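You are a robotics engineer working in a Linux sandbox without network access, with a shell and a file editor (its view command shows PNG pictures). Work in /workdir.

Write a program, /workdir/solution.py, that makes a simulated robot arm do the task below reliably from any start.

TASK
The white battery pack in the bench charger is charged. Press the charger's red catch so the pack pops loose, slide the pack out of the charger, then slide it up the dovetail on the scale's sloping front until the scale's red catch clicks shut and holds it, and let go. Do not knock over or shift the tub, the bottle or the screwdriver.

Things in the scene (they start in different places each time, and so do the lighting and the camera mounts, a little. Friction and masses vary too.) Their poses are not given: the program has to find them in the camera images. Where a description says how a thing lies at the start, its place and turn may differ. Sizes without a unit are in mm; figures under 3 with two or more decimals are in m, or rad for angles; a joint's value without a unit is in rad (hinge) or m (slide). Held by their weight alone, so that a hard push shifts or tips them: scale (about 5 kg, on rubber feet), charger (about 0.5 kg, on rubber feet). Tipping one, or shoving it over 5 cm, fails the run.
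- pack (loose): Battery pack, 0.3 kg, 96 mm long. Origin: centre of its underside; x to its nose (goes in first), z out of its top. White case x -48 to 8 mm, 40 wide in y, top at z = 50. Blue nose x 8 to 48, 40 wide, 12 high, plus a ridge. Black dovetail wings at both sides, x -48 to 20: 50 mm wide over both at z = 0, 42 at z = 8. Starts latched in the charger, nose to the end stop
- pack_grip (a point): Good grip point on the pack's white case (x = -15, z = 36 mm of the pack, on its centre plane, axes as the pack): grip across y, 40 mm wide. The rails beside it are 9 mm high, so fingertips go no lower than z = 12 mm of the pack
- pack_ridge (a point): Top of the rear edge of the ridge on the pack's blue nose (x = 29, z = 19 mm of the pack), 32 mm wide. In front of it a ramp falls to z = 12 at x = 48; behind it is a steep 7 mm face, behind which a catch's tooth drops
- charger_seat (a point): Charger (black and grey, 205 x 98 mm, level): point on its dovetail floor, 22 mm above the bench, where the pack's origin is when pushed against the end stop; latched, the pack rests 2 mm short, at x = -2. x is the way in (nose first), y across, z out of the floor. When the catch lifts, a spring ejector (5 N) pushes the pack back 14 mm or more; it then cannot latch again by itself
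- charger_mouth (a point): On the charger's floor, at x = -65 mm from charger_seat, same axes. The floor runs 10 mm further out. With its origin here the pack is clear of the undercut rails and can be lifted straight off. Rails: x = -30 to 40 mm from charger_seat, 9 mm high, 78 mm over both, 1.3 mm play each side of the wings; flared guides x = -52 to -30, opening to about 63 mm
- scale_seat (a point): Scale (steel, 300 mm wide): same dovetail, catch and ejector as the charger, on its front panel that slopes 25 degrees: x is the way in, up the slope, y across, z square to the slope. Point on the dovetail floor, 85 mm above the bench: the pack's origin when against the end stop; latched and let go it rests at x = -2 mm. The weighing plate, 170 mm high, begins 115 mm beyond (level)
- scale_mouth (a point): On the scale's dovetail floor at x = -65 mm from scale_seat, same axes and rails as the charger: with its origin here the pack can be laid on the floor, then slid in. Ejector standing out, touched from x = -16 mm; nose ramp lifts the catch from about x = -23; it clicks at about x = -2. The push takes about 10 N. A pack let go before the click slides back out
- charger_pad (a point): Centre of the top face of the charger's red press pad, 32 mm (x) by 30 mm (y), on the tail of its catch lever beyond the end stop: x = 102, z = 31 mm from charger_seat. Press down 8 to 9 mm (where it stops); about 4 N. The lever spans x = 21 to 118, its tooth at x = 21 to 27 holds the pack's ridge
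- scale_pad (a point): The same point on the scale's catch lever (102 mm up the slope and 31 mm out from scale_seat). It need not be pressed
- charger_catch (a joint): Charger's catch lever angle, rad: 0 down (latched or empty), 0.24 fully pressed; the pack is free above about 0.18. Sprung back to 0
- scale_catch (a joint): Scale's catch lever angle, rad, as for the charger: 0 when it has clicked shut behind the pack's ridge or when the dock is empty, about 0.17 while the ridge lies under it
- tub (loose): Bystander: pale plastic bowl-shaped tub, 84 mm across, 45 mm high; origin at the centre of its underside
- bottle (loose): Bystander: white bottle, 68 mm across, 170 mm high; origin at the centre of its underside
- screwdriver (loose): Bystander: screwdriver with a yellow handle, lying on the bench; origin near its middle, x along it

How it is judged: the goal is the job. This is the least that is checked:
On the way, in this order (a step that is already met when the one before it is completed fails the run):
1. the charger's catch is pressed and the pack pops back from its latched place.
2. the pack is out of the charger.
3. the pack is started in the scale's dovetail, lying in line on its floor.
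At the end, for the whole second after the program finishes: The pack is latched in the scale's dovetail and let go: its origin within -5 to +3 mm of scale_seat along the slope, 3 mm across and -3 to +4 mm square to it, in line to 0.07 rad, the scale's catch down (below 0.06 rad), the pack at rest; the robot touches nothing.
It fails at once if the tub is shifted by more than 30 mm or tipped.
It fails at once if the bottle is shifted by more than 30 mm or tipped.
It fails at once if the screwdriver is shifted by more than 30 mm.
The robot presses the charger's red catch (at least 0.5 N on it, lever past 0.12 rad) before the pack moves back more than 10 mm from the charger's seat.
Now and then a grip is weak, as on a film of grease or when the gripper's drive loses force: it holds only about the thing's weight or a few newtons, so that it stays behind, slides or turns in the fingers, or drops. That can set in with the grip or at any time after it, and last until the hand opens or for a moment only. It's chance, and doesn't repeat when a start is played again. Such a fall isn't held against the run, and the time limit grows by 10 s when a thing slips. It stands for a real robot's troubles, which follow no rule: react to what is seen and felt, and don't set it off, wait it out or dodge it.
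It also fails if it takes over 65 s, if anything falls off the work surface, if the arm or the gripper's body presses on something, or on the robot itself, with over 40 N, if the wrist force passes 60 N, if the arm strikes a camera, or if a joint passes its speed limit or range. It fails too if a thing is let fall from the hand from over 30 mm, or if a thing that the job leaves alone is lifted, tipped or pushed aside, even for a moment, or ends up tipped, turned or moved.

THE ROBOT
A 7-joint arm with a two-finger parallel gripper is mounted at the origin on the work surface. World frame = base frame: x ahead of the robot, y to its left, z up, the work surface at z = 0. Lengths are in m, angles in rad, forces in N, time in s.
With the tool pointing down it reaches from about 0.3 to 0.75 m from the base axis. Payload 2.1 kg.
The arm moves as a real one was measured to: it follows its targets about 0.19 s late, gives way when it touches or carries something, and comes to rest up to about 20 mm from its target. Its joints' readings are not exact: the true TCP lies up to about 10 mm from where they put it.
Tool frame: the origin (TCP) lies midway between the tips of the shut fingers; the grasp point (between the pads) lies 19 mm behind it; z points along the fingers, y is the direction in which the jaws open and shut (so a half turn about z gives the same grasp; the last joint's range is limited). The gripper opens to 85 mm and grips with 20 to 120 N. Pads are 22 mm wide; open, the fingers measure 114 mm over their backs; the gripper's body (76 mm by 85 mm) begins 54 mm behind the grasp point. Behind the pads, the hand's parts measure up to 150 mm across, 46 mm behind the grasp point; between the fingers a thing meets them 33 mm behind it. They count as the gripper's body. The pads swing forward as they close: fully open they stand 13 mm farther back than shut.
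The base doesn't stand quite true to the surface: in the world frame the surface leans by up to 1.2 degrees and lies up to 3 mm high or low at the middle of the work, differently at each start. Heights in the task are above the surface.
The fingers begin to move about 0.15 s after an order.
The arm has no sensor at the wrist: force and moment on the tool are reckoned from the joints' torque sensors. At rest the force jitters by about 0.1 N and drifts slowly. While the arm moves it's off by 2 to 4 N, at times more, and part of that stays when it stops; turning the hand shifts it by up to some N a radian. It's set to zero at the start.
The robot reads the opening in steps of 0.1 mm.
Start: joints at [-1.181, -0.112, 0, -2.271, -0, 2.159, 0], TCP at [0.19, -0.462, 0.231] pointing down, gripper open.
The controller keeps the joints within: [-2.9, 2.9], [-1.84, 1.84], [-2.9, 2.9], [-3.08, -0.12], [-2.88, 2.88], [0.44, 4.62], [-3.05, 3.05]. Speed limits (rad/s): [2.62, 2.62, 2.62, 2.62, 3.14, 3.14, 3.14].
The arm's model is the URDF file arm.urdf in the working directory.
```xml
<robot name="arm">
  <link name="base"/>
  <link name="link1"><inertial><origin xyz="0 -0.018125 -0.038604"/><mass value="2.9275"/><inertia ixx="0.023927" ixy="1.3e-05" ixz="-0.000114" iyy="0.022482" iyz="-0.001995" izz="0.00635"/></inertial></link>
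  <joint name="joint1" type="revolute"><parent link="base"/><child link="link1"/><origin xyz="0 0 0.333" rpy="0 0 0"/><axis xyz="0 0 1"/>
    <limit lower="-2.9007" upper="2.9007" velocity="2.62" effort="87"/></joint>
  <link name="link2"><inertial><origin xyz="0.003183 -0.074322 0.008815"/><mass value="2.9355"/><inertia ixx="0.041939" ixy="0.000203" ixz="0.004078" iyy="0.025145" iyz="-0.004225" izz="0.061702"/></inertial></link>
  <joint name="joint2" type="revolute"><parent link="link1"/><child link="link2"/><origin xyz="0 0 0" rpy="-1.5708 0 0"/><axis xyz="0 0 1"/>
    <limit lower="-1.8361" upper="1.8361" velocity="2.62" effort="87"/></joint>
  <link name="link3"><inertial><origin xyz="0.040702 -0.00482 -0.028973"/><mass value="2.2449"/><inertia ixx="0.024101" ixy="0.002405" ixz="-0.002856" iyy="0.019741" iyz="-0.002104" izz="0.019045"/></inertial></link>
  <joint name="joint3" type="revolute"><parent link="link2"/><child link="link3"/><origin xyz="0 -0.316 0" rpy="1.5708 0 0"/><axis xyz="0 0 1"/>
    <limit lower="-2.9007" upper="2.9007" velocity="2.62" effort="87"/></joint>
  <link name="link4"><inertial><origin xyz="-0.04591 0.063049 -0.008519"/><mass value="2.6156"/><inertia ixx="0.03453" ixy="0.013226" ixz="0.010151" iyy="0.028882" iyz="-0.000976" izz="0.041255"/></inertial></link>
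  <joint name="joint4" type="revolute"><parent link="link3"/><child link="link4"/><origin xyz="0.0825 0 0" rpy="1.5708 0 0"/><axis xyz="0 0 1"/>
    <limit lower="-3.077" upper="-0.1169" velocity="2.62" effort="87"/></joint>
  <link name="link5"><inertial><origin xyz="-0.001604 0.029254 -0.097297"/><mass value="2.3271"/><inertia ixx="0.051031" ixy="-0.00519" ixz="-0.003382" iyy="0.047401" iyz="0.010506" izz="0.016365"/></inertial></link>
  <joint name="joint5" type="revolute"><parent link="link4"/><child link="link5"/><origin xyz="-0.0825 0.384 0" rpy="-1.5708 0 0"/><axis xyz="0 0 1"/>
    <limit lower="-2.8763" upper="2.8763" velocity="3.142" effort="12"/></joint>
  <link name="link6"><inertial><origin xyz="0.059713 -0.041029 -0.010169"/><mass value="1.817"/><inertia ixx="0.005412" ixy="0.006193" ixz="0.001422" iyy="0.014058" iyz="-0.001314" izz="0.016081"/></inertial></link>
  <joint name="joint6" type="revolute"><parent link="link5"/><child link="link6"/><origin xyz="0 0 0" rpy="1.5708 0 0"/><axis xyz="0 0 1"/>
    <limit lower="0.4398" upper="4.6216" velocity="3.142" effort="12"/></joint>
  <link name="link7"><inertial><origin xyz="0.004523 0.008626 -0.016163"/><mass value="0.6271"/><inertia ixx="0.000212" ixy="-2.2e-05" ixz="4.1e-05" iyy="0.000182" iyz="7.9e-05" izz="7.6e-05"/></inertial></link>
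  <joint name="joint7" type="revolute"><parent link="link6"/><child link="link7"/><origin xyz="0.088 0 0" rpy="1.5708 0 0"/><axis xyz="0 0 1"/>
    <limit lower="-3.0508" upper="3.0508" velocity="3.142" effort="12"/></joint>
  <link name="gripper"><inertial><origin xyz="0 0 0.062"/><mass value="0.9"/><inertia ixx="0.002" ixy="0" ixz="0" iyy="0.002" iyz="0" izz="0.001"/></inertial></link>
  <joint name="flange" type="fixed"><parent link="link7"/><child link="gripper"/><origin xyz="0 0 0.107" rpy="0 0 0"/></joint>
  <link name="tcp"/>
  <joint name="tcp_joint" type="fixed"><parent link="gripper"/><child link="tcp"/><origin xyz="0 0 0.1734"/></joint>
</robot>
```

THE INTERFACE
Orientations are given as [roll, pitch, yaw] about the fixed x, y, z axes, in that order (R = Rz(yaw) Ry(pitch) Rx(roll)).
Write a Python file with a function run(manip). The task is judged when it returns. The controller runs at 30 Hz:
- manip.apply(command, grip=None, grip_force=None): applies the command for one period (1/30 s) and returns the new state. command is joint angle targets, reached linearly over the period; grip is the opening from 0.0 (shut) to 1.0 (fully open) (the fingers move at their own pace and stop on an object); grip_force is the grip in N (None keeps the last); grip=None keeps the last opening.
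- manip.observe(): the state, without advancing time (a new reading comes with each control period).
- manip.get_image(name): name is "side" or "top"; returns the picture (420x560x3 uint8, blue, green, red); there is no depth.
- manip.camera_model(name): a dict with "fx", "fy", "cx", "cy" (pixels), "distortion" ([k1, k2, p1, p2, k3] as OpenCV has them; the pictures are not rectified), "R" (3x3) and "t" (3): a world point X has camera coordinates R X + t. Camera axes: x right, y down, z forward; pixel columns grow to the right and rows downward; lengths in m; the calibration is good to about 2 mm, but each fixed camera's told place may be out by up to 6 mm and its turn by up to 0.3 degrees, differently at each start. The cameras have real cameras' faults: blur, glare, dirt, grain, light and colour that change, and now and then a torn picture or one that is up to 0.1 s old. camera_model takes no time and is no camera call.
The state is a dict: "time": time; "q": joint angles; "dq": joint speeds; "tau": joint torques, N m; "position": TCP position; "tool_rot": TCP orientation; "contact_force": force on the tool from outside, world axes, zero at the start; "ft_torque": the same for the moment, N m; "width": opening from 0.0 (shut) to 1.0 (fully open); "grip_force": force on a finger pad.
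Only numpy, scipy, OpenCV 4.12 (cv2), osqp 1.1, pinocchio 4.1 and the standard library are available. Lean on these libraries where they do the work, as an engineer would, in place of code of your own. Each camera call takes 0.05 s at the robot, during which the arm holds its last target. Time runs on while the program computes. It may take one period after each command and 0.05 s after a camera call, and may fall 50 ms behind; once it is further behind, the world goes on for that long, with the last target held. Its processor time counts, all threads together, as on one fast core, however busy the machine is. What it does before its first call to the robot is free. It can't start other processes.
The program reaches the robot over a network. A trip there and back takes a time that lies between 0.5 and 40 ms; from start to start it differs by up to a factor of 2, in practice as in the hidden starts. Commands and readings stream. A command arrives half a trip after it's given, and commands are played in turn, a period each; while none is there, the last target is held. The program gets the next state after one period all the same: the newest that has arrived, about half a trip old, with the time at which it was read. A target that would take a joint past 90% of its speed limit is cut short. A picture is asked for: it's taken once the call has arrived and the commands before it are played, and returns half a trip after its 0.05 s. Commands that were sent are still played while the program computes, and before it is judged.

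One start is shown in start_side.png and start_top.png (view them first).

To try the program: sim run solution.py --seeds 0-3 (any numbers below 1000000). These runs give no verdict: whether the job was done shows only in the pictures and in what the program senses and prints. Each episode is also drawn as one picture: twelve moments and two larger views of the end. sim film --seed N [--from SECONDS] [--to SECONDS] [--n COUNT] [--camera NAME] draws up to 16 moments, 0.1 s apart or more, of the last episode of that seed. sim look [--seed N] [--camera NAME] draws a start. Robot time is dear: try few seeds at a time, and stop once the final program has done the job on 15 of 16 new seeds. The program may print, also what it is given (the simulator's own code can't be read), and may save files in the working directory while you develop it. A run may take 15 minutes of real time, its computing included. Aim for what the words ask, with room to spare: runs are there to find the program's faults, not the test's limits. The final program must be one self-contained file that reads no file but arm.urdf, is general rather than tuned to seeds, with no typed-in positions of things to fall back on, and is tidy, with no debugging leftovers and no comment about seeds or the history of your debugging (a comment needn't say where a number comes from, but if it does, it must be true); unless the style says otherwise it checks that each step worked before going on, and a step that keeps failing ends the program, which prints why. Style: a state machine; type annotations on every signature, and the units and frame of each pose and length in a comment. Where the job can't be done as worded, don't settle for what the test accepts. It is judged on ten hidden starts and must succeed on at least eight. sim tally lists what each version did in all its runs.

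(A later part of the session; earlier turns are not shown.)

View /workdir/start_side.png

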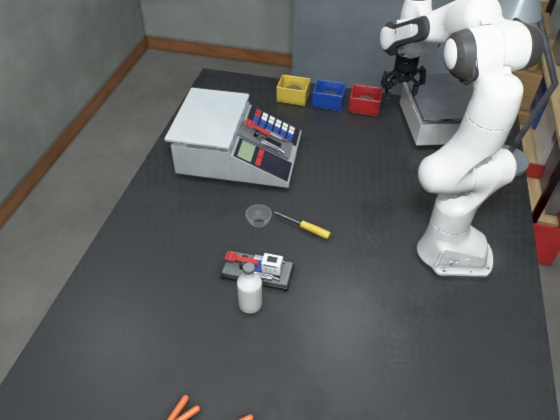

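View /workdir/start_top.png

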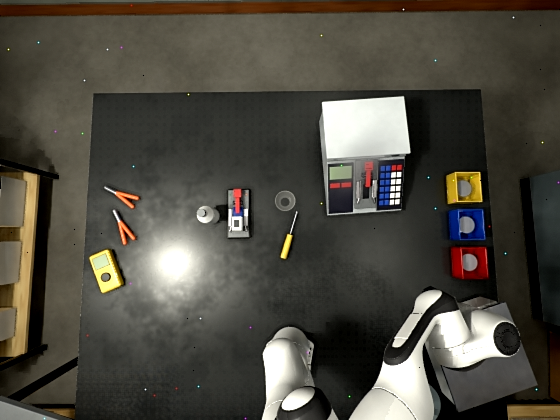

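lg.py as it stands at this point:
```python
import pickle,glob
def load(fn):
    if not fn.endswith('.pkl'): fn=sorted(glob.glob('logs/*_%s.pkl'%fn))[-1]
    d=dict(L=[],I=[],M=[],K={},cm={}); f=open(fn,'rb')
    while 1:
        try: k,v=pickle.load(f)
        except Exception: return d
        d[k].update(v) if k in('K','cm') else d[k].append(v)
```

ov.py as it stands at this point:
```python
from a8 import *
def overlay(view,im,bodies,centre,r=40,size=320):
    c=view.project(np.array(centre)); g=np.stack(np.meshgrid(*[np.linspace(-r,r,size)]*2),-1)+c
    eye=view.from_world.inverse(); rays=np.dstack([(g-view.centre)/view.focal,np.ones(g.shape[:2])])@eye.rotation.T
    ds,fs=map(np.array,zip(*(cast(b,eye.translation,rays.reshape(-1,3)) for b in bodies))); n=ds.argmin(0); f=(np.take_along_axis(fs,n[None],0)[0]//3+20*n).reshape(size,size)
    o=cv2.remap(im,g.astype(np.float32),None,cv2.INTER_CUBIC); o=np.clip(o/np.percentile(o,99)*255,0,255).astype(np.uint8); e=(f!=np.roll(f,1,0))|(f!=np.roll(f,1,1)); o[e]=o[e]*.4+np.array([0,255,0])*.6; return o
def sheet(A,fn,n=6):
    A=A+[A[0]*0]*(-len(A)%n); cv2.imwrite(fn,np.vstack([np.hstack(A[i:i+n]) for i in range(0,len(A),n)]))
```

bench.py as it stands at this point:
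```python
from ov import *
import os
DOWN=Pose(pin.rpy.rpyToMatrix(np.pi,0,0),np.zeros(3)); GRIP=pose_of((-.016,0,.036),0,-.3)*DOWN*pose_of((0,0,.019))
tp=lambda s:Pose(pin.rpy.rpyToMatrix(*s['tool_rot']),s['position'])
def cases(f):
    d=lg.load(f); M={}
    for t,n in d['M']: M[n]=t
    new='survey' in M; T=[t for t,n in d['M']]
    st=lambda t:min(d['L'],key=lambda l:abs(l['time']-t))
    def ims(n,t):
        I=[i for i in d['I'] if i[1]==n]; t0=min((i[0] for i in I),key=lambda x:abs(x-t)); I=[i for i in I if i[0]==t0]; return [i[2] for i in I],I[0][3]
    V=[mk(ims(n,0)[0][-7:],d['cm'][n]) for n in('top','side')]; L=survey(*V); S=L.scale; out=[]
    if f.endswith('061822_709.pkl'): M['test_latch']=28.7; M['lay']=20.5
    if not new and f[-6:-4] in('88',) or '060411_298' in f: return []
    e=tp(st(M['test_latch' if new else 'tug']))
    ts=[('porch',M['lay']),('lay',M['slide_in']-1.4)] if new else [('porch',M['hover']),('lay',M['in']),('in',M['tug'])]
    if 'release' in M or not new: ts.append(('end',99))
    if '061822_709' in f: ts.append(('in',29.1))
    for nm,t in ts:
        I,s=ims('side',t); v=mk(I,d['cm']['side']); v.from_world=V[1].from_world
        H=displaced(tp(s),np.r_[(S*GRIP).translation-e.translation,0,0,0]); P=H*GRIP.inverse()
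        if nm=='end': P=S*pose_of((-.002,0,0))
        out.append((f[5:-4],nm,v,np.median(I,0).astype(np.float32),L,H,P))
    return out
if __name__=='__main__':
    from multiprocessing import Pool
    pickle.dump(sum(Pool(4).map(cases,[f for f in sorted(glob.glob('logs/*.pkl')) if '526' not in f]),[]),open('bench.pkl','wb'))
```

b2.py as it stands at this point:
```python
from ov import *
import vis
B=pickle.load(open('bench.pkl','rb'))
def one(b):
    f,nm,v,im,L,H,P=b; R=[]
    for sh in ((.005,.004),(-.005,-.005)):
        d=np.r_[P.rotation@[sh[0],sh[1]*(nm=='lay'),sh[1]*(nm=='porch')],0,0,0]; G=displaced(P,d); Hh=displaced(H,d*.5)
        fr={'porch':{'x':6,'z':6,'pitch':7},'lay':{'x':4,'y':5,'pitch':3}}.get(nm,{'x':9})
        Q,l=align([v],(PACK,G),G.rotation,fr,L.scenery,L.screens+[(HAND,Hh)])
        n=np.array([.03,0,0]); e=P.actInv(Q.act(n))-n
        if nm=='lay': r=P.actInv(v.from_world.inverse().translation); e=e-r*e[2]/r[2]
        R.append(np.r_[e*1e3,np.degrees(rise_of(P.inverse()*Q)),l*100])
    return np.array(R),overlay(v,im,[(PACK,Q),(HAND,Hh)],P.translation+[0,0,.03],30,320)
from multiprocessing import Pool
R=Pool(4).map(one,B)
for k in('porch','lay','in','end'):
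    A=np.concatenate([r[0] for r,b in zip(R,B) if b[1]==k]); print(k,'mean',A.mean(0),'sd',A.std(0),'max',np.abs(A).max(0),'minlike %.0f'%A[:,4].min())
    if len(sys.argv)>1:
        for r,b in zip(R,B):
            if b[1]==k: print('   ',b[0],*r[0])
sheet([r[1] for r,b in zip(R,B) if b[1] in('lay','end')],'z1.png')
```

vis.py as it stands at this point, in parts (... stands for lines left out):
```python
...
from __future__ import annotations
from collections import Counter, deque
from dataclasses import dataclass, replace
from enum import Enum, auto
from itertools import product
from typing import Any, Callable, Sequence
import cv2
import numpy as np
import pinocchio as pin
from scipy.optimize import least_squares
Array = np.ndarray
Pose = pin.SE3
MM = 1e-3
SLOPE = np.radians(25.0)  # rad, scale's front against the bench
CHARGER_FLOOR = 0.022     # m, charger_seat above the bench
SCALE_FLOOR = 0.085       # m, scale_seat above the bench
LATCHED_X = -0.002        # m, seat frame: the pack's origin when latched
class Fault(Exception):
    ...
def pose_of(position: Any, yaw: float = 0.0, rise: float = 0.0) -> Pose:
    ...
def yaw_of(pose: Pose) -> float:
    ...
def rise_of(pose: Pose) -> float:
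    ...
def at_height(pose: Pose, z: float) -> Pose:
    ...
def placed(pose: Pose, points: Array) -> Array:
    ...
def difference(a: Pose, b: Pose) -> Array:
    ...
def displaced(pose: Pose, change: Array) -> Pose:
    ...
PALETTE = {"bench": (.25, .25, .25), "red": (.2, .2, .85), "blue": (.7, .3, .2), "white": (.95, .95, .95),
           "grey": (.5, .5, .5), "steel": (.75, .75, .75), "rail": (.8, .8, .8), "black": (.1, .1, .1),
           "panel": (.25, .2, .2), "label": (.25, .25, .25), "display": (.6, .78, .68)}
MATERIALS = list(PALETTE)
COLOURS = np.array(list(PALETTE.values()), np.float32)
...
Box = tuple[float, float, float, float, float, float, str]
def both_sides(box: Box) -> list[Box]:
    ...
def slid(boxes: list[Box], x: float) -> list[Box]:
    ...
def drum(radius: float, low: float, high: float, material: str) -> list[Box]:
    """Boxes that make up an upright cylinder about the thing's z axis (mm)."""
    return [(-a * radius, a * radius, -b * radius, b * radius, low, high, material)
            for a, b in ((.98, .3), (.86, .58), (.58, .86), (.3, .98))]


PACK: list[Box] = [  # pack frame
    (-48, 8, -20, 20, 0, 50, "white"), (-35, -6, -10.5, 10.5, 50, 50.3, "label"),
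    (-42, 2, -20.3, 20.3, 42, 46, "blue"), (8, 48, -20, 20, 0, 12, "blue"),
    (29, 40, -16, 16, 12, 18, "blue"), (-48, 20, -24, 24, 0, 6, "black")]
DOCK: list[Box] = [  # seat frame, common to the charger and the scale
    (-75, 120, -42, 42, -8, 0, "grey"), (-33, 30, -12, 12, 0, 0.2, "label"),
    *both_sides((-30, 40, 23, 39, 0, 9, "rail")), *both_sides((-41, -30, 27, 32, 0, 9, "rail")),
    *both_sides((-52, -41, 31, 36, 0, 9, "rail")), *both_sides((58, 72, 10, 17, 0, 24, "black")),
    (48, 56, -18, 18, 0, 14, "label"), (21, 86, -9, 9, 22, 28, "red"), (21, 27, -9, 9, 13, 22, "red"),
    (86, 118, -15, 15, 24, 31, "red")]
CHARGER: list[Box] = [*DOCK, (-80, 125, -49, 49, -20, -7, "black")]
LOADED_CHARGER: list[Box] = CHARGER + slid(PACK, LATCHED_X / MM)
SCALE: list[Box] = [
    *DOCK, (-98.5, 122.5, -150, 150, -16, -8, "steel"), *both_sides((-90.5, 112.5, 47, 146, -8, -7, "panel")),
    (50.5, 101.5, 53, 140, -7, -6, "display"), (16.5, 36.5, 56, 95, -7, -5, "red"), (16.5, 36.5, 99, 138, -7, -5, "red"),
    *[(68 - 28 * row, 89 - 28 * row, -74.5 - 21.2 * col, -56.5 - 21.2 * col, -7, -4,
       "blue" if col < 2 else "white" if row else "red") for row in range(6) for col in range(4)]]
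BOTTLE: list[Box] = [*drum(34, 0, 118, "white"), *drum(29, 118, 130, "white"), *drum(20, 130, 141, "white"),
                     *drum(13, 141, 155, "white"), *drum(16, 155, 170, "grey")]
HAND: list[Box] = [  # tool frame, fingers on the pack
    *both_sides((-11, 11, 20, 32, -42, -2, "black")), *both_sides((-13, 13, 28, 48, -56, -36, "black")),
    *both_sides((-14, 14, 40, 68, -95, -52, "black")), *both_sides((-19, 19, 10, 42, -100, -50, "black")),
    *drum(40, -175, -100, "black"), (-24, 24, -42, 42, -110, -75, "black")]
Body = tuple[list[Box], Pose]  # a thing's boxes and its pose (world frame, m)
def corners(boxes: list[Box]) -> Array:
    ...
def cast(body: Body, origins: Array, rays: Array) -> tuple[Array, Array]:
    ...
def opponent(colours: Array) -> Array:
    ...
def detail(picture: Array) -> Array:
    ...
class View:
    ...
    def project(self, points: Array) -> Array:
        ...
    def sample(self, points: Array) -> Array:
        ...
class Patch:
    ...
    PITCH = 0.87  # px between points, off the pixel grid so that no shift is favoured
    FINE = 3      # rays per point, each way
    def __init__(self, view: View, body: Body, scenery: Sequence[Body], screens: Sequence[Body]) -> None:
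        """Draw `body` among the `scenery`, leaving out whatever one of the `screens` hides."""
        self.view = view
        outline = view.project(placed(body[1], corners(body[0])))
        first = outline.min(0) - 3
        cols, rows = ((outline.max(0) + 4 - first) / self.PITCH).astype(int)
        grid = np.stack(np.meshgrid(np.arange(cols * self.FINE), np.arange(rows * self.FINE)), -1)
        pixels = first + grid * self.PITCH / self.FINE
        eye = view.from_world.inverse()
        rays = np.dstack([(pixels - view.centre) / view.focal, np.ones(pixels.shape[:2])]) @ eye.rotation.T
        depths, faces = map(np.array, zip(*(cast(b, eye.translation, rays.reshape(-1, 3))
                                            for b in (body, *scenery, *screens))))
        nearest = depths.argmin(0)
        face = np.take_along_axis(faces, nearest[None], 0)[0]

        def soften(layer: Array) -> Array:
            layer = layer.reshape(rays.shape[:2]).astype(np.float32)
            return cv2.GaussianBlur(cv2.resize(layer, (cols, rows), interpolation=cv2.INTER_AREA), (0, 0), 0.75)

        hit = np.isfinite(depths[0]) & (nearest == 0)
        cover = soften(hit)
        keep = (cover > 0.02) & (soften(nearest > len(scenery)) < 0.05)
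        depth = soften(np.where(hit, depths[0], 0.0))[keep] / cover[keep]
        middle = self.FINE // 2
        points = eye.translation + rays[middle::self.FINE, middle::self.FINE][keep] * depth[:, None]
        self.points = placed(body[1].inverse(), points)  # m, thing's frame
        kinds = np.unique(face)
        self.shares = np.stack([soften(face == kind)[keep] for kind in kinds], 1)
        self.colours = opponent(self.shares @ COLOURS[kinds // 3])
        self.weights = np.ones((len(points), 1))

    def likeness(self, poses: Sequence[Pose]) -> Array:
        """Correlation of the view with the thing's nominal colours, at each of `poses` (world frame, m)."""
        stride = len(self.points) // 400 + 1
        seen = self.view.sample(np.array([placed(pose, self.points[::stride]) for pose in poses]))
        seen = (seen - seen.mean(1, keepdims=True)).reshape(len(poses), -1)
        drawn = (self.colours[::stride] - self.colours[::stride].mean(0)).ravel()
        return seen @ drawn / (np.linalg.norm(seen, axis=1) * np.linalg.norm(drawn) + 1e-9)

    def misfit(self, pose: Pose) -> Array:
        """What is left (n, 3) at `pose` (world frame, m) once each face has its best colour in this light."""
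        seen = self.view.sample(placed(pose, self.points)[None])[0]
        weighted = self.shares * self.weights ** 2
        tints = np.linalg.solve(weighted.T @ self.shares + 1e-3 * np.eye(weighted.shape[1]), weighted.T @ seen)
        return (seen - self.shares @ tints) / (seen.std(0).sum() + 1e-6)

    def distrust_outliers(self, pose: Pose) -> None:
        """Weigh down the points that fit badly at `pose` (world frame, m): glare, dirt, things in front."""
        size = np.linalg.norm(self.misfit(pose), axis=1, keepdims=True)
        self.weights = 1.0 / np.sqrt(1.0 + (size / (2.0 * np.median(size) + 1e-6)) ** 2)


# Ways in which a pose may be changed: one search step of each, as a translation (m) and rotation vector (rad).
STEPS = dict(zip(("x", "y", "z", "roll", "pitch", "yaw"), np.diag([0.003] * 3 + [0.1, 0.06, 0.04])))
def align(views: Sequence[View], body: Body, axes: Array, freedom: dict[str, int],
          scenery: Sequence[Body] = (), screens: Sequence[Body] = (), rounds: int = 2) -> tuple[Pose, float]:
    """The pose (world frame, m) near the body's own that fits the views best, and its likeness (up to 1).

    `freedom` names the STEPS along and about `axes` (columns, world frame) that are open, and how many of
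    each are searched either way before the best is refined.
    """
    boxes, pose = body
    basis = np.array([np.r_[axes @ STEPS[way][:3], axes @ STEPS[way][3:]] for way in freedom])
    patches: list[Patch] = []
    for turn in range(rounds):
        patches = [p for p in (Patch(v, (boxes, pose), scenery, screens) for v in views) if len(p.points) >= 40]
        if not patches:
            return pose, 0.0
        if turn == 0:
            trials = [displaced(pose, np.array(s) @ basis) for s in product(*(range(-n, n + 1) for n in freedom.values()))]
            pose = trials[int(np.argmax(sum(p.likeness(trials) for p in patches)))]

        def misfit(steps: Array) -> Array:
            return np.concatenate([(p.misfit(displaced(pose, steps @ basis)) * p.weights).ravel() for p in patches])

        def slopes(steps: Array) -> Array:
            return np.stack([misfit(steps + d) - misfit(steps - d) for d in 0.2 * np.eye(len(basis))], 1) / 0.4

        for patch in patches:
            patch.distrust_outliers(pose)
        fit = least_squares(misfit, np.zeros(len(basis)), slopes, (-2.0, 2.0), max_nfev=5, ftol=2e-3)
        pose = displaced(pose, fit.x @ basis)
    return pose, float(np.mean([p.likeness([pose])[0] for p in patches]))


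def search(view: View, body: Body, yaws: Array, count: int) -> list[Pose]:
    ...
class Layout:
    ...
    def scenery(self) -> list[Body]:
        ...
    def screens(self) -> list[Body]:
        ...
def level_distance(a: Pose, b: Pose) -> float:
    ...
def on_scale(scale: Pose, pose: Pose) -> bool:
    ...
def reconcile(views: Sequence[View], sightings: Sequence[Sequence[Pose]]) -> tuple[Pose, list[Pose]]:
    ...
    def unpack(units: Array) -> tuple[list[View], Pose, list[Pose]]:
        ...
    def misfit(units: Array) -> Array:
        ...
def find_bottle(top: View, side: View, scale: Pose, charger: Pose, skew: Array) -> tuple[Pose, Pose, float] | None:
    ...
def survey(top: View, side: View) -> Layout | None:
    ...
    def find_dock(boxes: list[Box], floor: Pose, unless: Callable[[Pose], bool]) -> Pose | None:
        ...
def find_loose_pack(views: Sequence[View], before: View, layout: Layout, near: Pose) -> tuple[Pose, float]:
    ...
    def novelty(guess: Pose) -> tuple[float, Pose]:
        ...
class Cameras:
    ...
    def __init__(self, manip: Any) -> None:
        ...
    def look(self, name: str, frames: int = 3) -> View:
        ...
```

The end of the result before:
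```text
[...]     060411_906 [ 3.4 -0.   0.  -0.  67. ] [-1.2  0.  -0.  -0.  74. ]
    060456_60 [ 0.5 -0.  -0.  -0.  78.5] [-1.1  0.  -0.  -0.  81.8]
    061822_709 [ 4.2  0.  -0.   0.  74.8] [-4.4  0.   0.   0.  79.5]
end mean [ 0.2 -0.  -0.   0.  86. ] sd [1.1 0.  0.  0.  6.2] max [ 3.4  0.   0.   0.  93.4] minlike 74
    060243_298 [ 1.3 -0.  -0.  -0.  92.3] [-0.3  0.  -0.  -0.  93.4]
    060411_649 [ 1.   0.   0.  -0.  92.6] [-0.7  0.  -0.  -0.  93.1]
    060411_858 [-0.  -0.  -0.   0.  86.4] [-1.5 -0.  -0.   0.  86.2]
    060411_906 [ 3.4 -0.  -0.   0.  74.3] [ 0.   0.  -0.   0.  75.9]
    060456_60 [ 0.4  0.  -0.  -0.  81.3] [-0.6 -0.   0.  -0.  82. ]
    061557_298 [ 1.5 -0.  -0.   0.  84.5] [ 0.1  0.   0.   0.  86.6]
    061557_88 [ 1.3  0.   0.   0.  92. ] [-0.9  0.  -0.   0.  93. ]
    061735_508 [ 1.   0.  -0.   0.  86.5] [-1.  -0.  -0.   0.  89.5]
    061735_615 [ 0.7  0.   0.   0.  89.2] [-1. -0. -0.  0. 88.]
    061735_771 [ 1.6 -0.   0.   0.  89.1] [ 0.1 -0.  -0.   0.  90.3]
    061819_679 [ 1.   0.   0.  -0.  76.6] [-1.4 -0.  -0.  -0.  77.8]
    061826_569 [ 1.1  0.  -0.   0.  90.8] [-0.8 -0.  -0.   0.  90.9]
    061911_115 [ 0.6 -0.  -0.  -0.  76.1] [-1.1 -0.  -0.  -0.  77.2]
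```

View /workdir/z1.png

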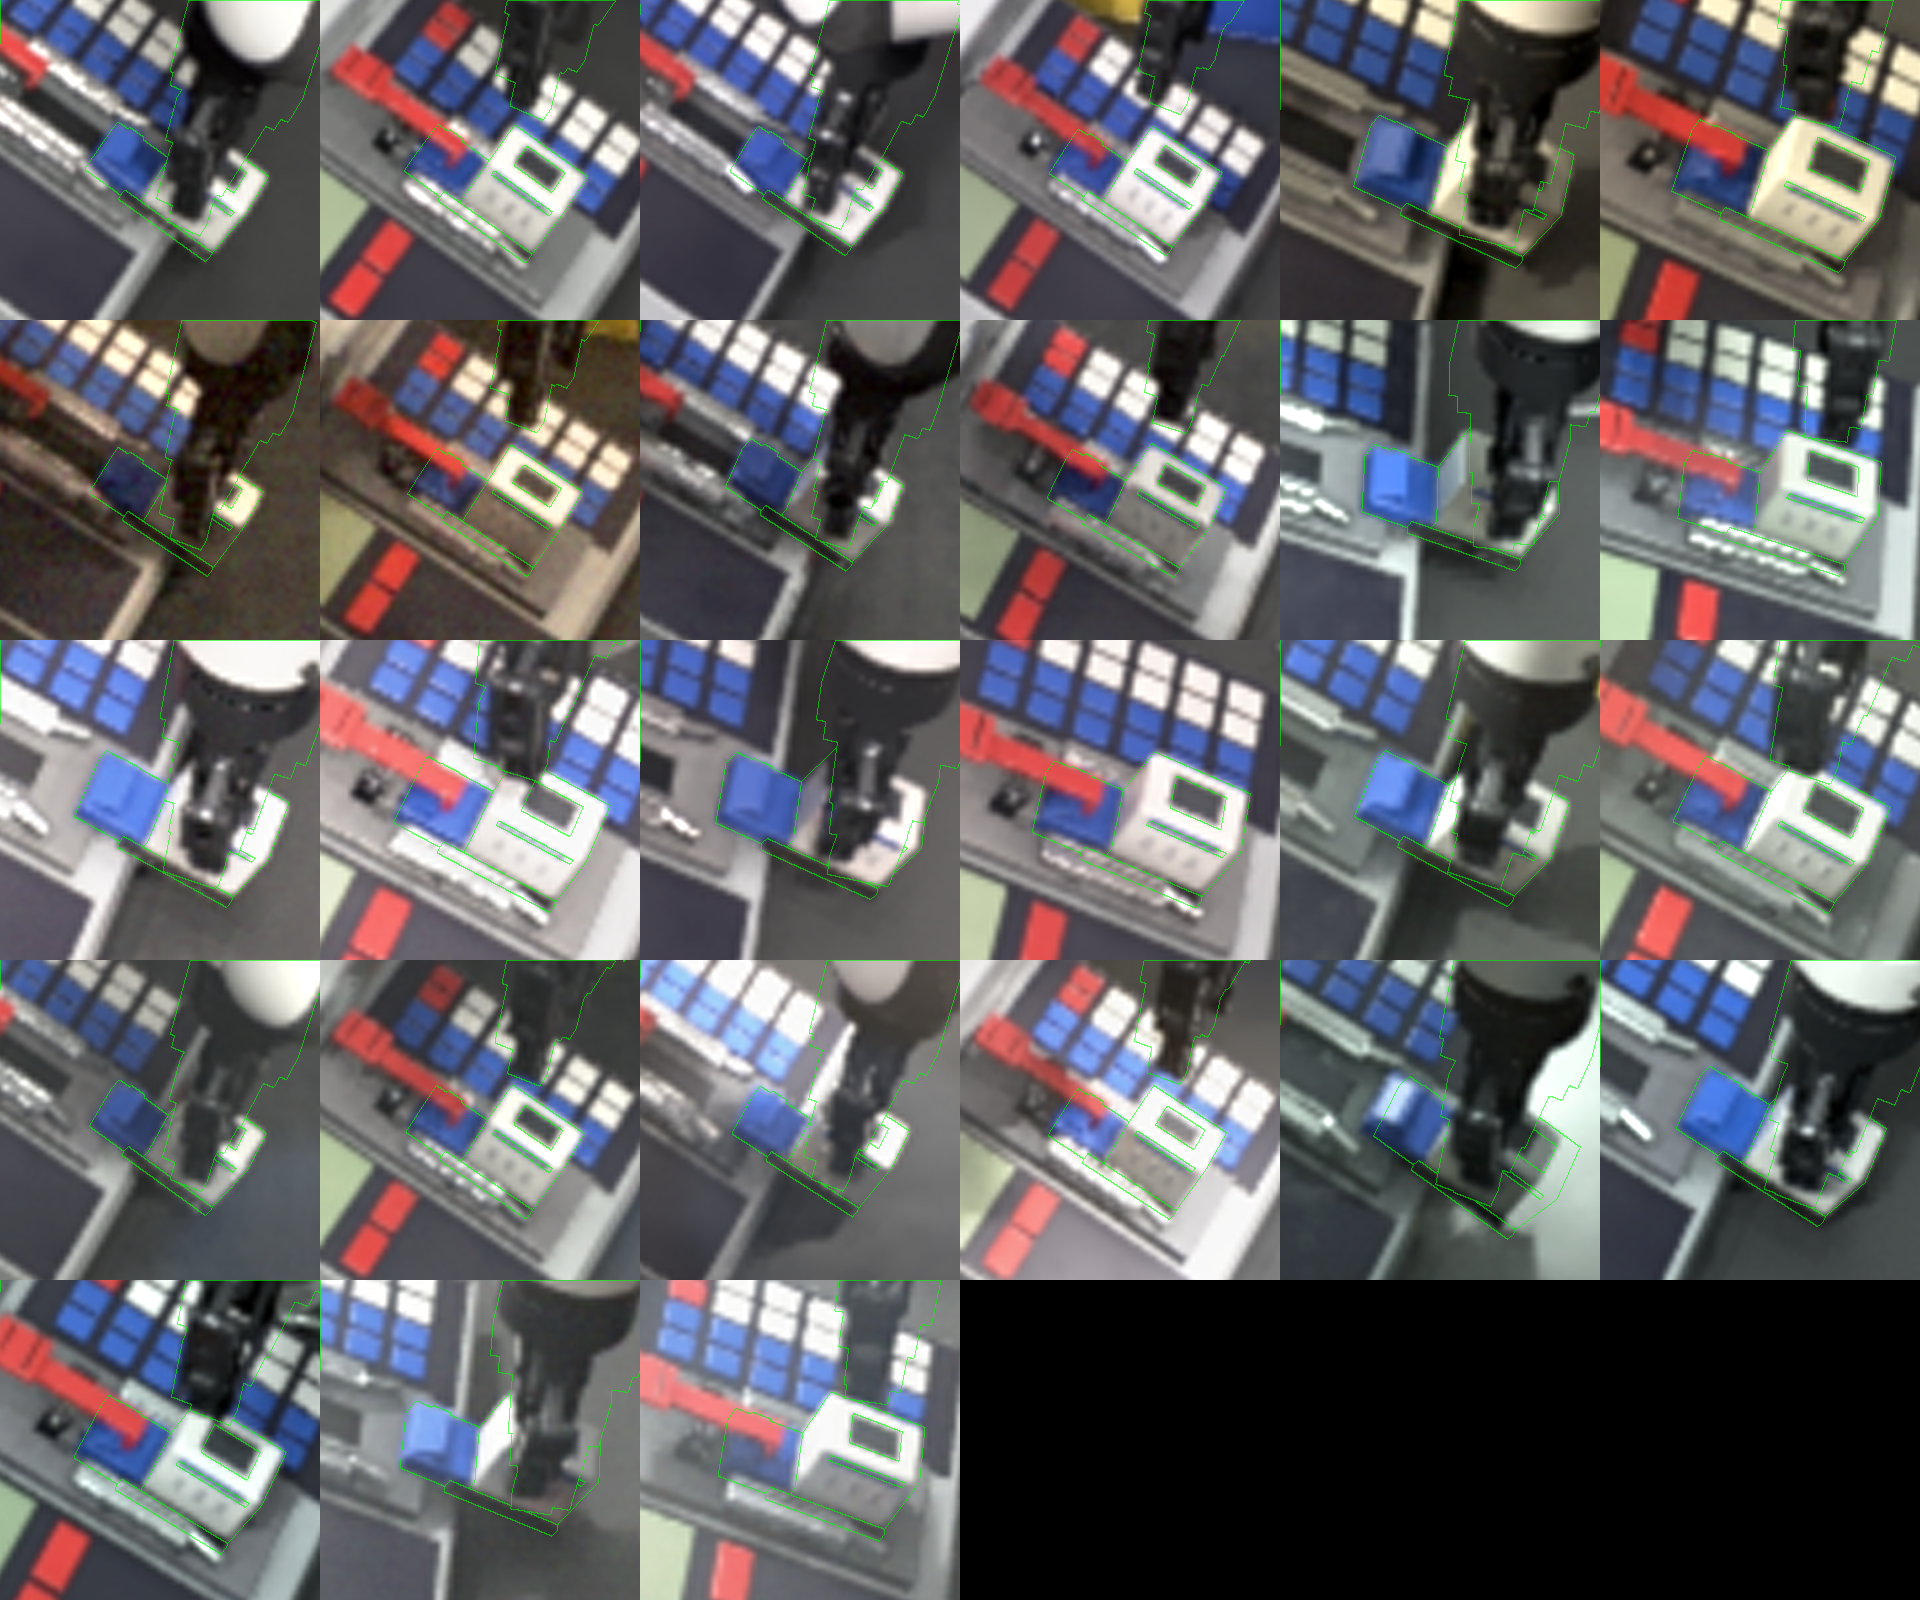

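```bash
cd /workdir; export OMP_NUM_THREADS=1 OPENBLAS_NUM_THREADS=1; python3 - <<'E'
s=open('bench.py').read()
s=s.replace("        if nm=='end':","        if nm=='lay': dd=np.r_[-S.rotation[:,2]*S.actInv(P.act(np.array([.035,0,0])))[2],0,0,0]; P=displaced(P,dd); H=displaced(H,dd)\n        if nm=='end':")
open('bench.py','w').write(s)
s=open('b2.py').read().replace("((.005,.004),(-.005,-.005))","((.005,.004),(-.013 if nm in('in','end') else -.005,-.005))"); open('b2.py','w').write(s)
E
python3 bench.py; echo base; python3 b2.py; cp vis.py vis1.py
python3 - <<'E'
s=open('vis.py').read()
s=s.replace('''    (29, 40, -16, 16, 12, 18, "blue"), (-48, 20, -24, 24, 0, 6, "black")]''','''    (29, 34, -16, 16, 12, 18.5, "blue"), (34, 39, -16, 16, 12, 16.3, "blue"), (39, 44, -16, 16, 12, 14.4, "blue"),
    (-48, 20, -24, 24, 0, 4, "black"), (-48, 20, -22, 22, 4, 8, "black")]''')
open('vis.py','w').write(s)
E
echo model; python3 b2.py
python3 - <<'E'
s=open('vis.py').read()
s=s.replace("keep = (cover > 0.02) & (soften(nearest > len(scenery)) < 0.05)","hidden = (nearest > len(scenery)) | (np.isfinite(depths[0]) & (nearest > 0))\n        keep = (cover > 0.02) & (soften(hidden) < 0.05)")
open('vis.py','w').write(s)
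E
echo mask; python3 b2.py
python3 - <<'E'
s=open('vis.py').read()
a=s.index("    def likeness"); b=s.index("    def misfit")
s=s[:a]+'''    def likeness(self, poses: Sequence[Pose]) -> Array:
        """How well the view shows the thing at each of `poses` (world frame, m), up to 1.

        Half is the correlation with its nominal colours; half, which holds in any light, is the share of the
        variance that one colour for each face explains.
        """
        stride = len(self.points) // 500 + 1
        seen = self.view.sample(np.array([placed(pose, self.points[::stride]) for pose in poses]))
        seen -= seen.mean(1, keepdims=True)
        drawn = self.colours[::stride] - self.colours[::stride].mean(0)
        variance = (seen ** 2).sum((1, 2)) + 1e-9
        shares = self.shares[::stride]
        faces = np.linalg.qr(shares[:, shares.max(0) > 0.15])[0]
        return 0.5 * (np.tensordot(seen, drawn) / np.sqrt(variance) / (np.linalg.norm(drawn) + 1e-9)
                      + ((faces.T @ seen) ** 2).sum((1, 2)) / variance)

'''+s[b:]
open('vis.py','w').write(s)
E
echo r2; python3 b2.py; sed -i 's/rounds: int = 2/rounds: int = 3/' vis.py; echo rounds3; python3 b2.py v
```

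```text
base
porch mean [ 2.3  0.   5.5  1.5 88.2] sd [2.  0.  2.2 1.3 9.1] max [ 5.7  0.   8.7  4.7 98.2] minlike 60
lay mean [-0.2 -1.9  0.   1.7 88.1] sd [2.1 1.9 0.  1.9 8.1] max [ 8.6  4.7  0.   7.6 96.8] minlike 65
in mean [-1.2  0.   0.  -0.  81.1] sd [4.  0.  0.  0.  8.2] max [ 9.7  0.   0.   0.  91.8] minlike 67
end mean [ 0.   0.  -0.   0.  85.5] sd [1.6 0.  0.  0.  7.1] max [ 5.6  0.   0.   0.  93.5] minlike 65
model
porch mean [ 2.4  0.   5.4  2.  88.3] sd [2.1 0.  2.2 1.3 9. ] max [ 5.7  0.   8.5  4.6 98.2] minlike 60
lay mean [-0.1 -1.8  0.   2.1 88.2] sd [2.2 1.9 0.  2.  7.7] max [ 8.9  4.6  0.   7.4 96.7] minlike 64
in mean [-1.3  0.   0.  -0.  81.7] sd [3.9 0.  0.  0.  8.2] max [ 9.7  0.   0.   0.  92.2] minlike 68
end mean [-0.1  0.  -0.   0.  85.9] sd [1.8 0.  0.  0.  6.9] max [ 5.7  0.   0.   0.  93.8] minlike 66
mask
porch mean [ 2.4  0.   5.4  2.  88.3] sd [2.1 0.  2.2 1.3 9. ] max [ 5.7  0.   8.5  4.6 98.2] minlike 60
lay mean [-0.1 -1.8  0.   2.1 88.4] sd [2.2 1.9 0.  2.  7.7] max [ 8.9  4.6  0.   7.4 96.9] minlike 64
in mean [-1.9  0.   0.  -0.  82. ] sd [ 2.4  0.   0.   0.  10. ] max [ 8.7  0.   0.   0.  95.1] minlike 67
end mean [-0.1  0.  -0.   0.  87.1] sd [0.9 0.  0.  0.  7.8] max [ 2.6  0.   0.   0.  95. ] minlike 70
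r2
porch mean [ 2.2  0.   5.2  1.9 90.8] sd [2.2 0.  2.3 1.3 7.8] max [ 5.4  0.   8.5  4.  98.3] minlike 65
lay mean [ 0.3 -1.7  0.   2.  91.3] sd [1.4 1.9 0.  1.6 5.6] max [ 4.4  4.6  0.   4.4 97.6] minlike 73
in mean [-2.1  0.   0.  -0.  84.9] sd [2.3 0.  0.  0.  8.1] max [ 8.7  0.   0.   0.  95.8] minlike 71
end mean [ 0.   0.  -0.   0.  89.9] sd [0.8 0.  0.  0.  5.1] max [ 1.5  0.   0.   0.  95.6] minlike 81
rounds3
porch mean [ 2.2 -0.   5.2  1.8 90.8] sd [2.2 0.  2.3 1.3 7.7] max [ 5.4  0.   8.6  4.  98.3] minlike 65
    060243_298 [ 0.6  0.   2.2  0.3 96.5] [ 0.6 -0.   2.   0.3 96.3]
    060411_649 [ 0.6 -0.   1.8  1.  98.2] [ 0.6  0.   1.6  0.9 98.3]
    060411_858 [-0.2 -0.   3.   1.3 91.3] [-0.   0.   3.3  2.  91.6]
    060411_906 [ 1.   0.   1.2  0.3 87.6] [ 0.9  0.   1.2  0.2 88.6]
    060456_60 [ 5.4 -0.   6.   4.  90.3] [ 5.1 -0.   5.4  3.5 89.9]
    061557_298 [ 4.5  0.   5.2  2.1 92.5] [ 4.4  0.   5.2  1.9 92.1]
    061557_88 [ 4.1  0.   5.8  1.7 97.4] [ 4.  -0.   5.8  1.7 97.1]
    061735_508 [ 5.2  0.   8.6  3.4 94. ] [ 4.9 -0.   8.5  3.4 92.6]
    061735_615 [ 1.6 -0.   6.3 -0.1 92. ] [ 1.6  0.   6.1 -0.4 92.1]
    061735_771 [ 2.6 -0.   5.4  1.7 91.1] [ 2.6 -0.   5.4  1.6 91.1]
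    061819_679 [-1.3  0.   5.1  1.4 87. ] [-1.9  0.   4.3  0.4 88. ]
    061822_709 [-0.5 -0.   7.9  3.9 65.1] [-1.1  0.   7.9  3.9 65.4]
    061826_569 [ 5.1 -0.   8.4  2.1 95.6] [ 4.7 -0.   8.5  1.8 95.7]
    061911_115 [ 3.1  0.   6.6  3.6 92.7] [ 3.2 -0.   6.5  3.3 92.9]
lay mean [ 0.3 -1.6  0.   1.9 91.3] sd [1.4 1.9 0.  1.6 5.6] max [ 4.3  4.6  0.   4.  97.6] minlike 73
    060243_298 [-0.3  0.8  0.  -0.5 95. ] [ 0.   0.7  0.  -0.2 94.4]
    060411_649 [-0.4  1.  -0.   0.4 97.6] [-0.2  1.   0.   0.6 96.9]
    060411_858 [-0.2 -0.   0.   2.5 89.9] [-0.2 -0.1  0.   3.  90.7]
    060411_906 [-0.7  1.3 -0.  -0.9 85.7] [ 0.1  0.2  0.   0.1 86.8]
    060456_60 [ 4.3 -3.4  0.   3.8 92.3] [ 4.1 -3.5  0.   4.  92.2]
    061557_298 [ 0.1 -3.5  0.   3.9 92.7] [ 0.1 -3.5  0.   3.4 92.7]
    061557_88 [ 0.8 -1.3  0.   1.5 97.2] [ 0.8 -1.4  0.   1.3 97.6]
    061735_508 [ 0.3 -4.6  0.   2.7 93.9] [-0.2 -4.6  0.   4.  92.4]
    061735_615 [-0.4 -1.1  0.  -0.4 92.6] [-0.1 -1.   0.   0.  93. ]
    061735_771 [ 0.7 -3.8  0.   3.  90.3] [ 0.6 -3.8  0.   2.9 90.8]
    061819_679 [-2.6  0.2  0.   0.7 87.9] [-2.1  0.7  0.   0.5 88.9]
    061822_709 [-0.3 -2.3  0.   3.7 73.1] [-0.8 -2.3 -0.   3.3 75.8]
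    061826_569 [ 0.6 -4.1  0.   2.  95.8] [ 0.8 -4.   0.   2.  95.7]
    061911_115 [ 0.9 -1.6  0.   3.9 91.8] [ 1.  -1.4  0.   3.1 91.8]
in mean [-1.9  0.   0.  -0.  85.6] sd [1.8 0.  0.  0.  7.5] max [ 7.1  0.   0.   0.  95.8] minlike 74
    060243_298 [-1.  -0.  -0.   0.  95.8] [-1.   0.  -0.   0.  94.2]
    060411_649 [-1.3 -0.   0.   0.  95.1] [-1.4  0.   0.   0.  92.5]
    060411_858 [-2.5  0.   0.  -0.  92.1] [-4.1  0.   0.  -0.  84.2]
    060411_906 [-0.8  0.  -0.  -0.  78.5] [-0.4 -0.  -0.  -0.  83.4]
    060456_60 [-0.9 -0.   0.  -0.  79.3] [-1.2  0.   0.  -0.  80.8]
    061822_709 [-1.5  0.  -0.   0.  77.5] [-7.1  0.   0.   0.  74.4]
end mean [ 0.1 -0.  -0.   0.  89.9] sd [0.7 0.  0.  0.  5.1] max [ 1.2  0.   0.   0.  95.9] minlike 80
    060243_298 [ 0.7  0.  -0.  -0.  95.2] [ 0.4  0.  -0.  -0.  95.5]
    060411_649 [ 0.1 -0.   0.  -0.  94.3] [ 0. -0.  0. -0. 94.]
    060411_858 [-1.  -0.   0.   0.  89.5] [-1.2 -0.   0.   0.  89.5]
    060411_906 [ 1.2 -0.   0.   0.  80.9] [ 0.6 -0.   0.   0.  80.5]
    060456_60 [-0.3  0.  -0.  -0.  83.3] [-0.3 -0.  -0.  -0.  83.4]
    061557_298 [ 1.2 -0.  -0.   0.  91. ] [ 0.9 -0.  -0.   0.  91.6]
    061557_88 [ 0.6  0.  -0.   0.  94.4] [-0.1 -0.  -0.   0.  95.9]
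    061735_508 [ 0.  0.  0.  0. 94.] [-0.4 -0.  -0.   0.  94.1]
    061735_615 [ 0.1  0.  -0.   0.  92.2] [-0.5 -0.   0.   0.  91.7]
    061735_771 [ 1.1 -0.   0.   0.  93.5] [ 0.8 -0.   0.   0.  93.6]
    061819_679 [-0.4  0.   0.  -0.  84.3] [-0.5  0.  -0.  -0.  85.1]
    061826_569 [ 0.7  0.  -0.   0.  93.2] [ 0.5  0.   0.   0.  93.9]
    061911_115 [-0.3 -0.  -0.  -0.  81.8] [-0.8 -0.  -0.  -0.  82.3]
```

```bash
cd /workdir; export OMP_NUM_THREADS=1 OPENBLAS_NUM_THREADS=1; python3 - <<'E'
import lg,glob,numpy as np
np.set_printoptions(precision=1,suppress=True,linewidth=200)
xs=np.arange(-100,1,8); print(xs)
for f in sorted(glob.glob('logs/061[5-9]*.pkl')):
    d=lg.load(f); M={n:t for t,n in d['M']}; T=d['K']['S']; L=d['L']; t=np.array([l['time'] for l in L])
    if 'test_latch' not in M: continue
    p=np.array([l['position'] for l in L])@T[:3,:3]*1e3; F=np.array([l['contact_force'] for l in L])@T[:3,:3]; F-=F[(t<=M['slide_in'])][-4:].mean(0)
    s=(t>M['slide_in'])&(t<=M['test_latch']); p=p[s]-p[s][-1]; x=p[:,0]
    print(f,'\n z ',np.interp(xs,x,p[:,2]),'\n Fz',np.interp(xs,x,F[s,2]),'\n y ',np.interp(xs,x,p[:,1]),'\n Fx',np.interp(xs,x,F[s,0]))
E
cat > a12.py <<'E'
from ov import *
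d=lg.load('679'); I=[i for i in d['I'] if i[0]==0]; k=0; A=[]
for n in (3,7,7):
    v=mk([i[2] for i in I[k:k+n]],d['cm']['top']); A.append(np.median([i[2] for i in I[k:k+n]],0)[60:300,130:450]); k+=2*n
    for g in search(v,(SCALE,pose_of((0,0,SCALE_FLOOR),0,SLOPE)),np.radians(np.arange(-42,43,7)),3):
        p,l=align([v],(SCALE,g),np.eye(3),{'x':1,'y':1,'yaw':1}); print(p.translation*1e3,np.degrees(yaw_of(p)),l)
    for g in search(v,(LOADED_CHARGER,pose_of((0,0,CHARGER_FLOOR))),np.radians(np.arange(-42,43,7)),5):
        p,l=align([v],(LOADED_CHARGER,g),np.eye(3),{'x':1,'y':1,'yaw':1}); print('  c',p.translation*1e3,np.degrees(yaw_of(p)),l)
cv2.imwrite('z1.png',cv2.resize(np.hstack(A),None,fx=2,fy=2))
E
python3 a12.py
```

View /workdir/z1.png

```text
[-100  -92  -84  -76  -68  -60  -52  -44  -36  -28  -20  -12   -4]
logs/061557_298.pkl 
 z  [ 1.   2.3  0.3 -0.7 -0.7 -0.7 -0.8 -0.   0.1 -0.8 -0.7 -0.2 -0.8] 
 Fz [-0.5  0.4  0.5  2.7  2.7  3.   2.9 -0.4  0.1  3.6  3.1  0.8  1. ] 
 y  [3.3 3.5 3.2 3.  2.7 2.7 2.6 1.2 0.9 0.5 0.5 0.4 0.5] 
 Fx [-0.3  0.1 -0.2 -0.5 -0.6 -0.9 -1.5 -2.  -0.3 -1.1 -2.8 -8.3 -8. ]
logs/061557_88.pkl 
 z  [ 0.4  1.2 -1.5 -1.8 -1.6 -1.7 -1.4 -1.3 -1.4 -1.2 -0.7 -0.5 -1. ] 
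 Fz [-0.4 -0.8  2.4  5.5  3.9  4.1  2.3  2.9  3.4  3.8  3.   1.5  2.6] 
 y  [1.4 1.9 0.7 2.1 2.2 1.5 1.2 1.7 1.4 1.2 0.8 0.6 0.5] 
 Fx [-0.9 -0.2 -0.7 -0.4 -1.4 -0.8 -0.4 -1.3 -0.6 -2.  -3.3 -8.6 -8.4]
logs/061735_508.pkl 
 z  [ 1.2  0.8 -0.6 -0.9 -0.8 -0.7 -0.8 -0.2 -0.7 -0.5 -0.5 -0.  -0.6] 
 Fz [-0.4  0.6  1.1  4.7  2.9  3.5  3.4  0.3  0.   2.   4.4  1.4  0.8] 
 y  [4.8 5.5 4.3 4.5 4.7 4.2 4.  2.6 2.3 1.8 1.2 0.7 0.4] 
 Fx [-0.7  0.6  0.1 -1.  -1.9 -0.9 -0.6 -0.7 -0.1 -0.9 -3.7 -8.  -7.4]
logs/061735_526.pkl 
 z  [ 1.4  1.2  0.8 -0.   0.7  1.5  2.  -1.3 -1.4 -0.3 -0.7 -0.5 -1. ] 
 Fz [-0.1  1.   0.4  2.9 -0.8  1.3  3.6  2.4  3.2  3.5  3.7  2.3  2.4] 
 y  [ 0.4  1.3  3.8  3.1 -0.4 -2.7 -2.9  0.3 -0.5 -0.4 -0.2 -0.1 -0.2] 
 Fx [ -1.   -0.5  -0.7 -10.4  -3.2  -1.8 -11.8  -1.3  -0.2  -1.3  -2.1  -8.1  -8.1]
logs/061735_615.pkl 
 z  [-1.1 -1.8 -1.7 -1.3 -1.1 -1.2 -0.7 -1.3 -0.7 -0.8 -0.8 -0.4 -0.8] 
 Fz [-0.4  0.3  1.1  0.8  0.7  1.8  1.9  5.2  0.2  1.5  4.7  1.2  2.3] 
 y  [1.9 2.4 1.9 1.6 2.1 1.3 2.1 1.6 0.9 0.9 0.6 0.1 0.4] 
 Fx [ 0.7  0.2  1.   1.2  1.8  1.3  2.2  0.1  1.1 -0.5 -1.5 -5.9 -5.3]
logs/061735_771.pkl 
 z  [ 0.4  1.8  1.6 -1.  -1.1 -1.  -1.  -0.9 -0.9 -0.8 -0.6 -0.2 -0.7] 
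 Fz [ 0.7  0.9 -0.3  1.3  2.6  3.8  2.9  3.3  3.   3.3  3.5  1.3  3.2] 
 y  [1.1 1.4 3.6 3.9 2.5 2.  2.3 1.9 1.6 1.3 0.9 0.4 0.3] 
 Fx [-0.8 -0.4 -1.1 -1.4 -1.6 -1.8 -0.8 -1.5 -2.  -3.1 -4.4 -8.4 -7.7]
logs/061819_679.pkl 
 z  [-2.  -1.8 -0.5 -2.4 -2.2 -1.9 -1.7 -1.5 -1.3 -1.1 -0.8 -0.6 -0.6] 
 Fz [ 0.2 -0.3 -1.2  6.   3.3  3.4  4.2  3.9  3.2  3.1  3.6  2.5  2.6] 
 y  [-0.9  1.8  3.2  0.3 -0.9 -1.1 -0.8 -0.6 -0.4 -0.3 -0.2 -0.2 -0.2] 
 Fx [-0.8 -0.4 -0.7 -3.3 -1.7 -1.1 -2.1 -2.2 -2.3 -0.9 -3.2 -7.8 -8.7]
logs/061826_569.pkl 
 z  [ 1.2  1.2 -0.9 -1.3 -1.2 -1.2 -1.1 -0.5 -1.  -0.9 -0.8 -0.2 -0.9] 
 Fz [-0.4  0.1  1.4  6.5  4.1  3.8  3.3  0.  -0.2  3.4  4.2  1.4  2.4] 
 y  [3.5 3.8 2.9 4.5 4.6 4.1 3.8 2.5 2.2 1.7 1.2 0.7 0.4] 
 Fx [-1.1 -0.3 -0.8 -2.5 -1.1 -0.8  0.3 -0.2 -0.4 -0.7 -4.  -7.8 -7.3]
logs/061911_115.pkl 
 z  [-1.3 -0.3 -1.7 -1.9 -1.   0.  -1.3  0.  -1.7 -1.7 -0.8 -0.5 -1. ] 
 Fz [-0.8  0.6  1.9  6.   0.9 -0.   7.3 -1.1  9.4  5.2  4.4  0.7  2.4] 
 y  [-0.4 -2.  -1.8 -0.1  0.6  0.6  0.2  0.9  0.5  0.8  0.4  0.2  0.3] 
 Fx [-1.  -1.  -0.1 -4.  -1.9 -1.5 -1.6  0.3 -4.  -1.4 -3.4 -7.1 -7. ]
[ 532.1 -279.3   85. ] -18.589990323957906 0.3533782660961151
[435.8 252.6  85. ] -15.925231863310328 0.3604397177696228
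[ 490.3 -292.4   85. ] 2.078507299937029 0.3207986354827881
  c [421.6 266.9  22. ] -12.818566288991622 0.9454417824745178
  c [ 512.1 -295.6   22. ] -14.028866510677824 0.5456247925758362
  c [384.1 271.5  22. ] -10.690999149336786 0.44600820541381836
  c [ 496.7 -508.    22. ] 44.825053340523915 0.34896501898765564
  c [ 479.2 -391.8   22. ] -24.113867741311562 0.41316890716552734
[ 532.  -279.2   85. ] -18.54112698770584 0.41740667819976807
[435.6 252.5  85. ] -16.013372228383147 0.3717590570449829
[ 491.4 -287.9   85. ] 1.6487188880015917 0.36490607261657715
  c [421.  266.9  22. ] -12.868193692798172 0.9511902332305908
  c [ 511.2 -295.4   22. ] -14.180477674064084 0.5380121469497681
  c [379.3 272.1  22. ] -10.499597136084073 0.4511459171772003
  c [ 476.3 -276.1   22. ] -18.581495008622927 0.48282545804977417
  c [ 497.  -508.1   22. ] 44.80836236178182 0.3353677988052368
[ 510.5 -278.3   85. ] -9.818110255864159 0.6174500584602356
[435.2 252.6  85. ] -16.185121919384727 0.3424707055091858
[ 548.8 -281.7   85. ] -25.623320927481135 0.3383658230304718
  c [420.6 266.8  22. ] -12.8306809762864 0.9566248059272766
  c [ 498.8 -291.5   22. ] -15.528416840291008 0.5746917724609375
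  c [379.2 272.3  22. ] -10.391020700386825 0.4724140763282776
  c [ 498.6 -508.8   22. ] 45.970860302156815 0.3072185218334198
  c [456.8 259.3  22. ] -9.76164102897553 0.40403997898101807
[ WARN:0@4.646] global loadsave.cpp:1063 imwrite_ Unsupported depth image for selected encoder is fallbacked to CV_8U.
```

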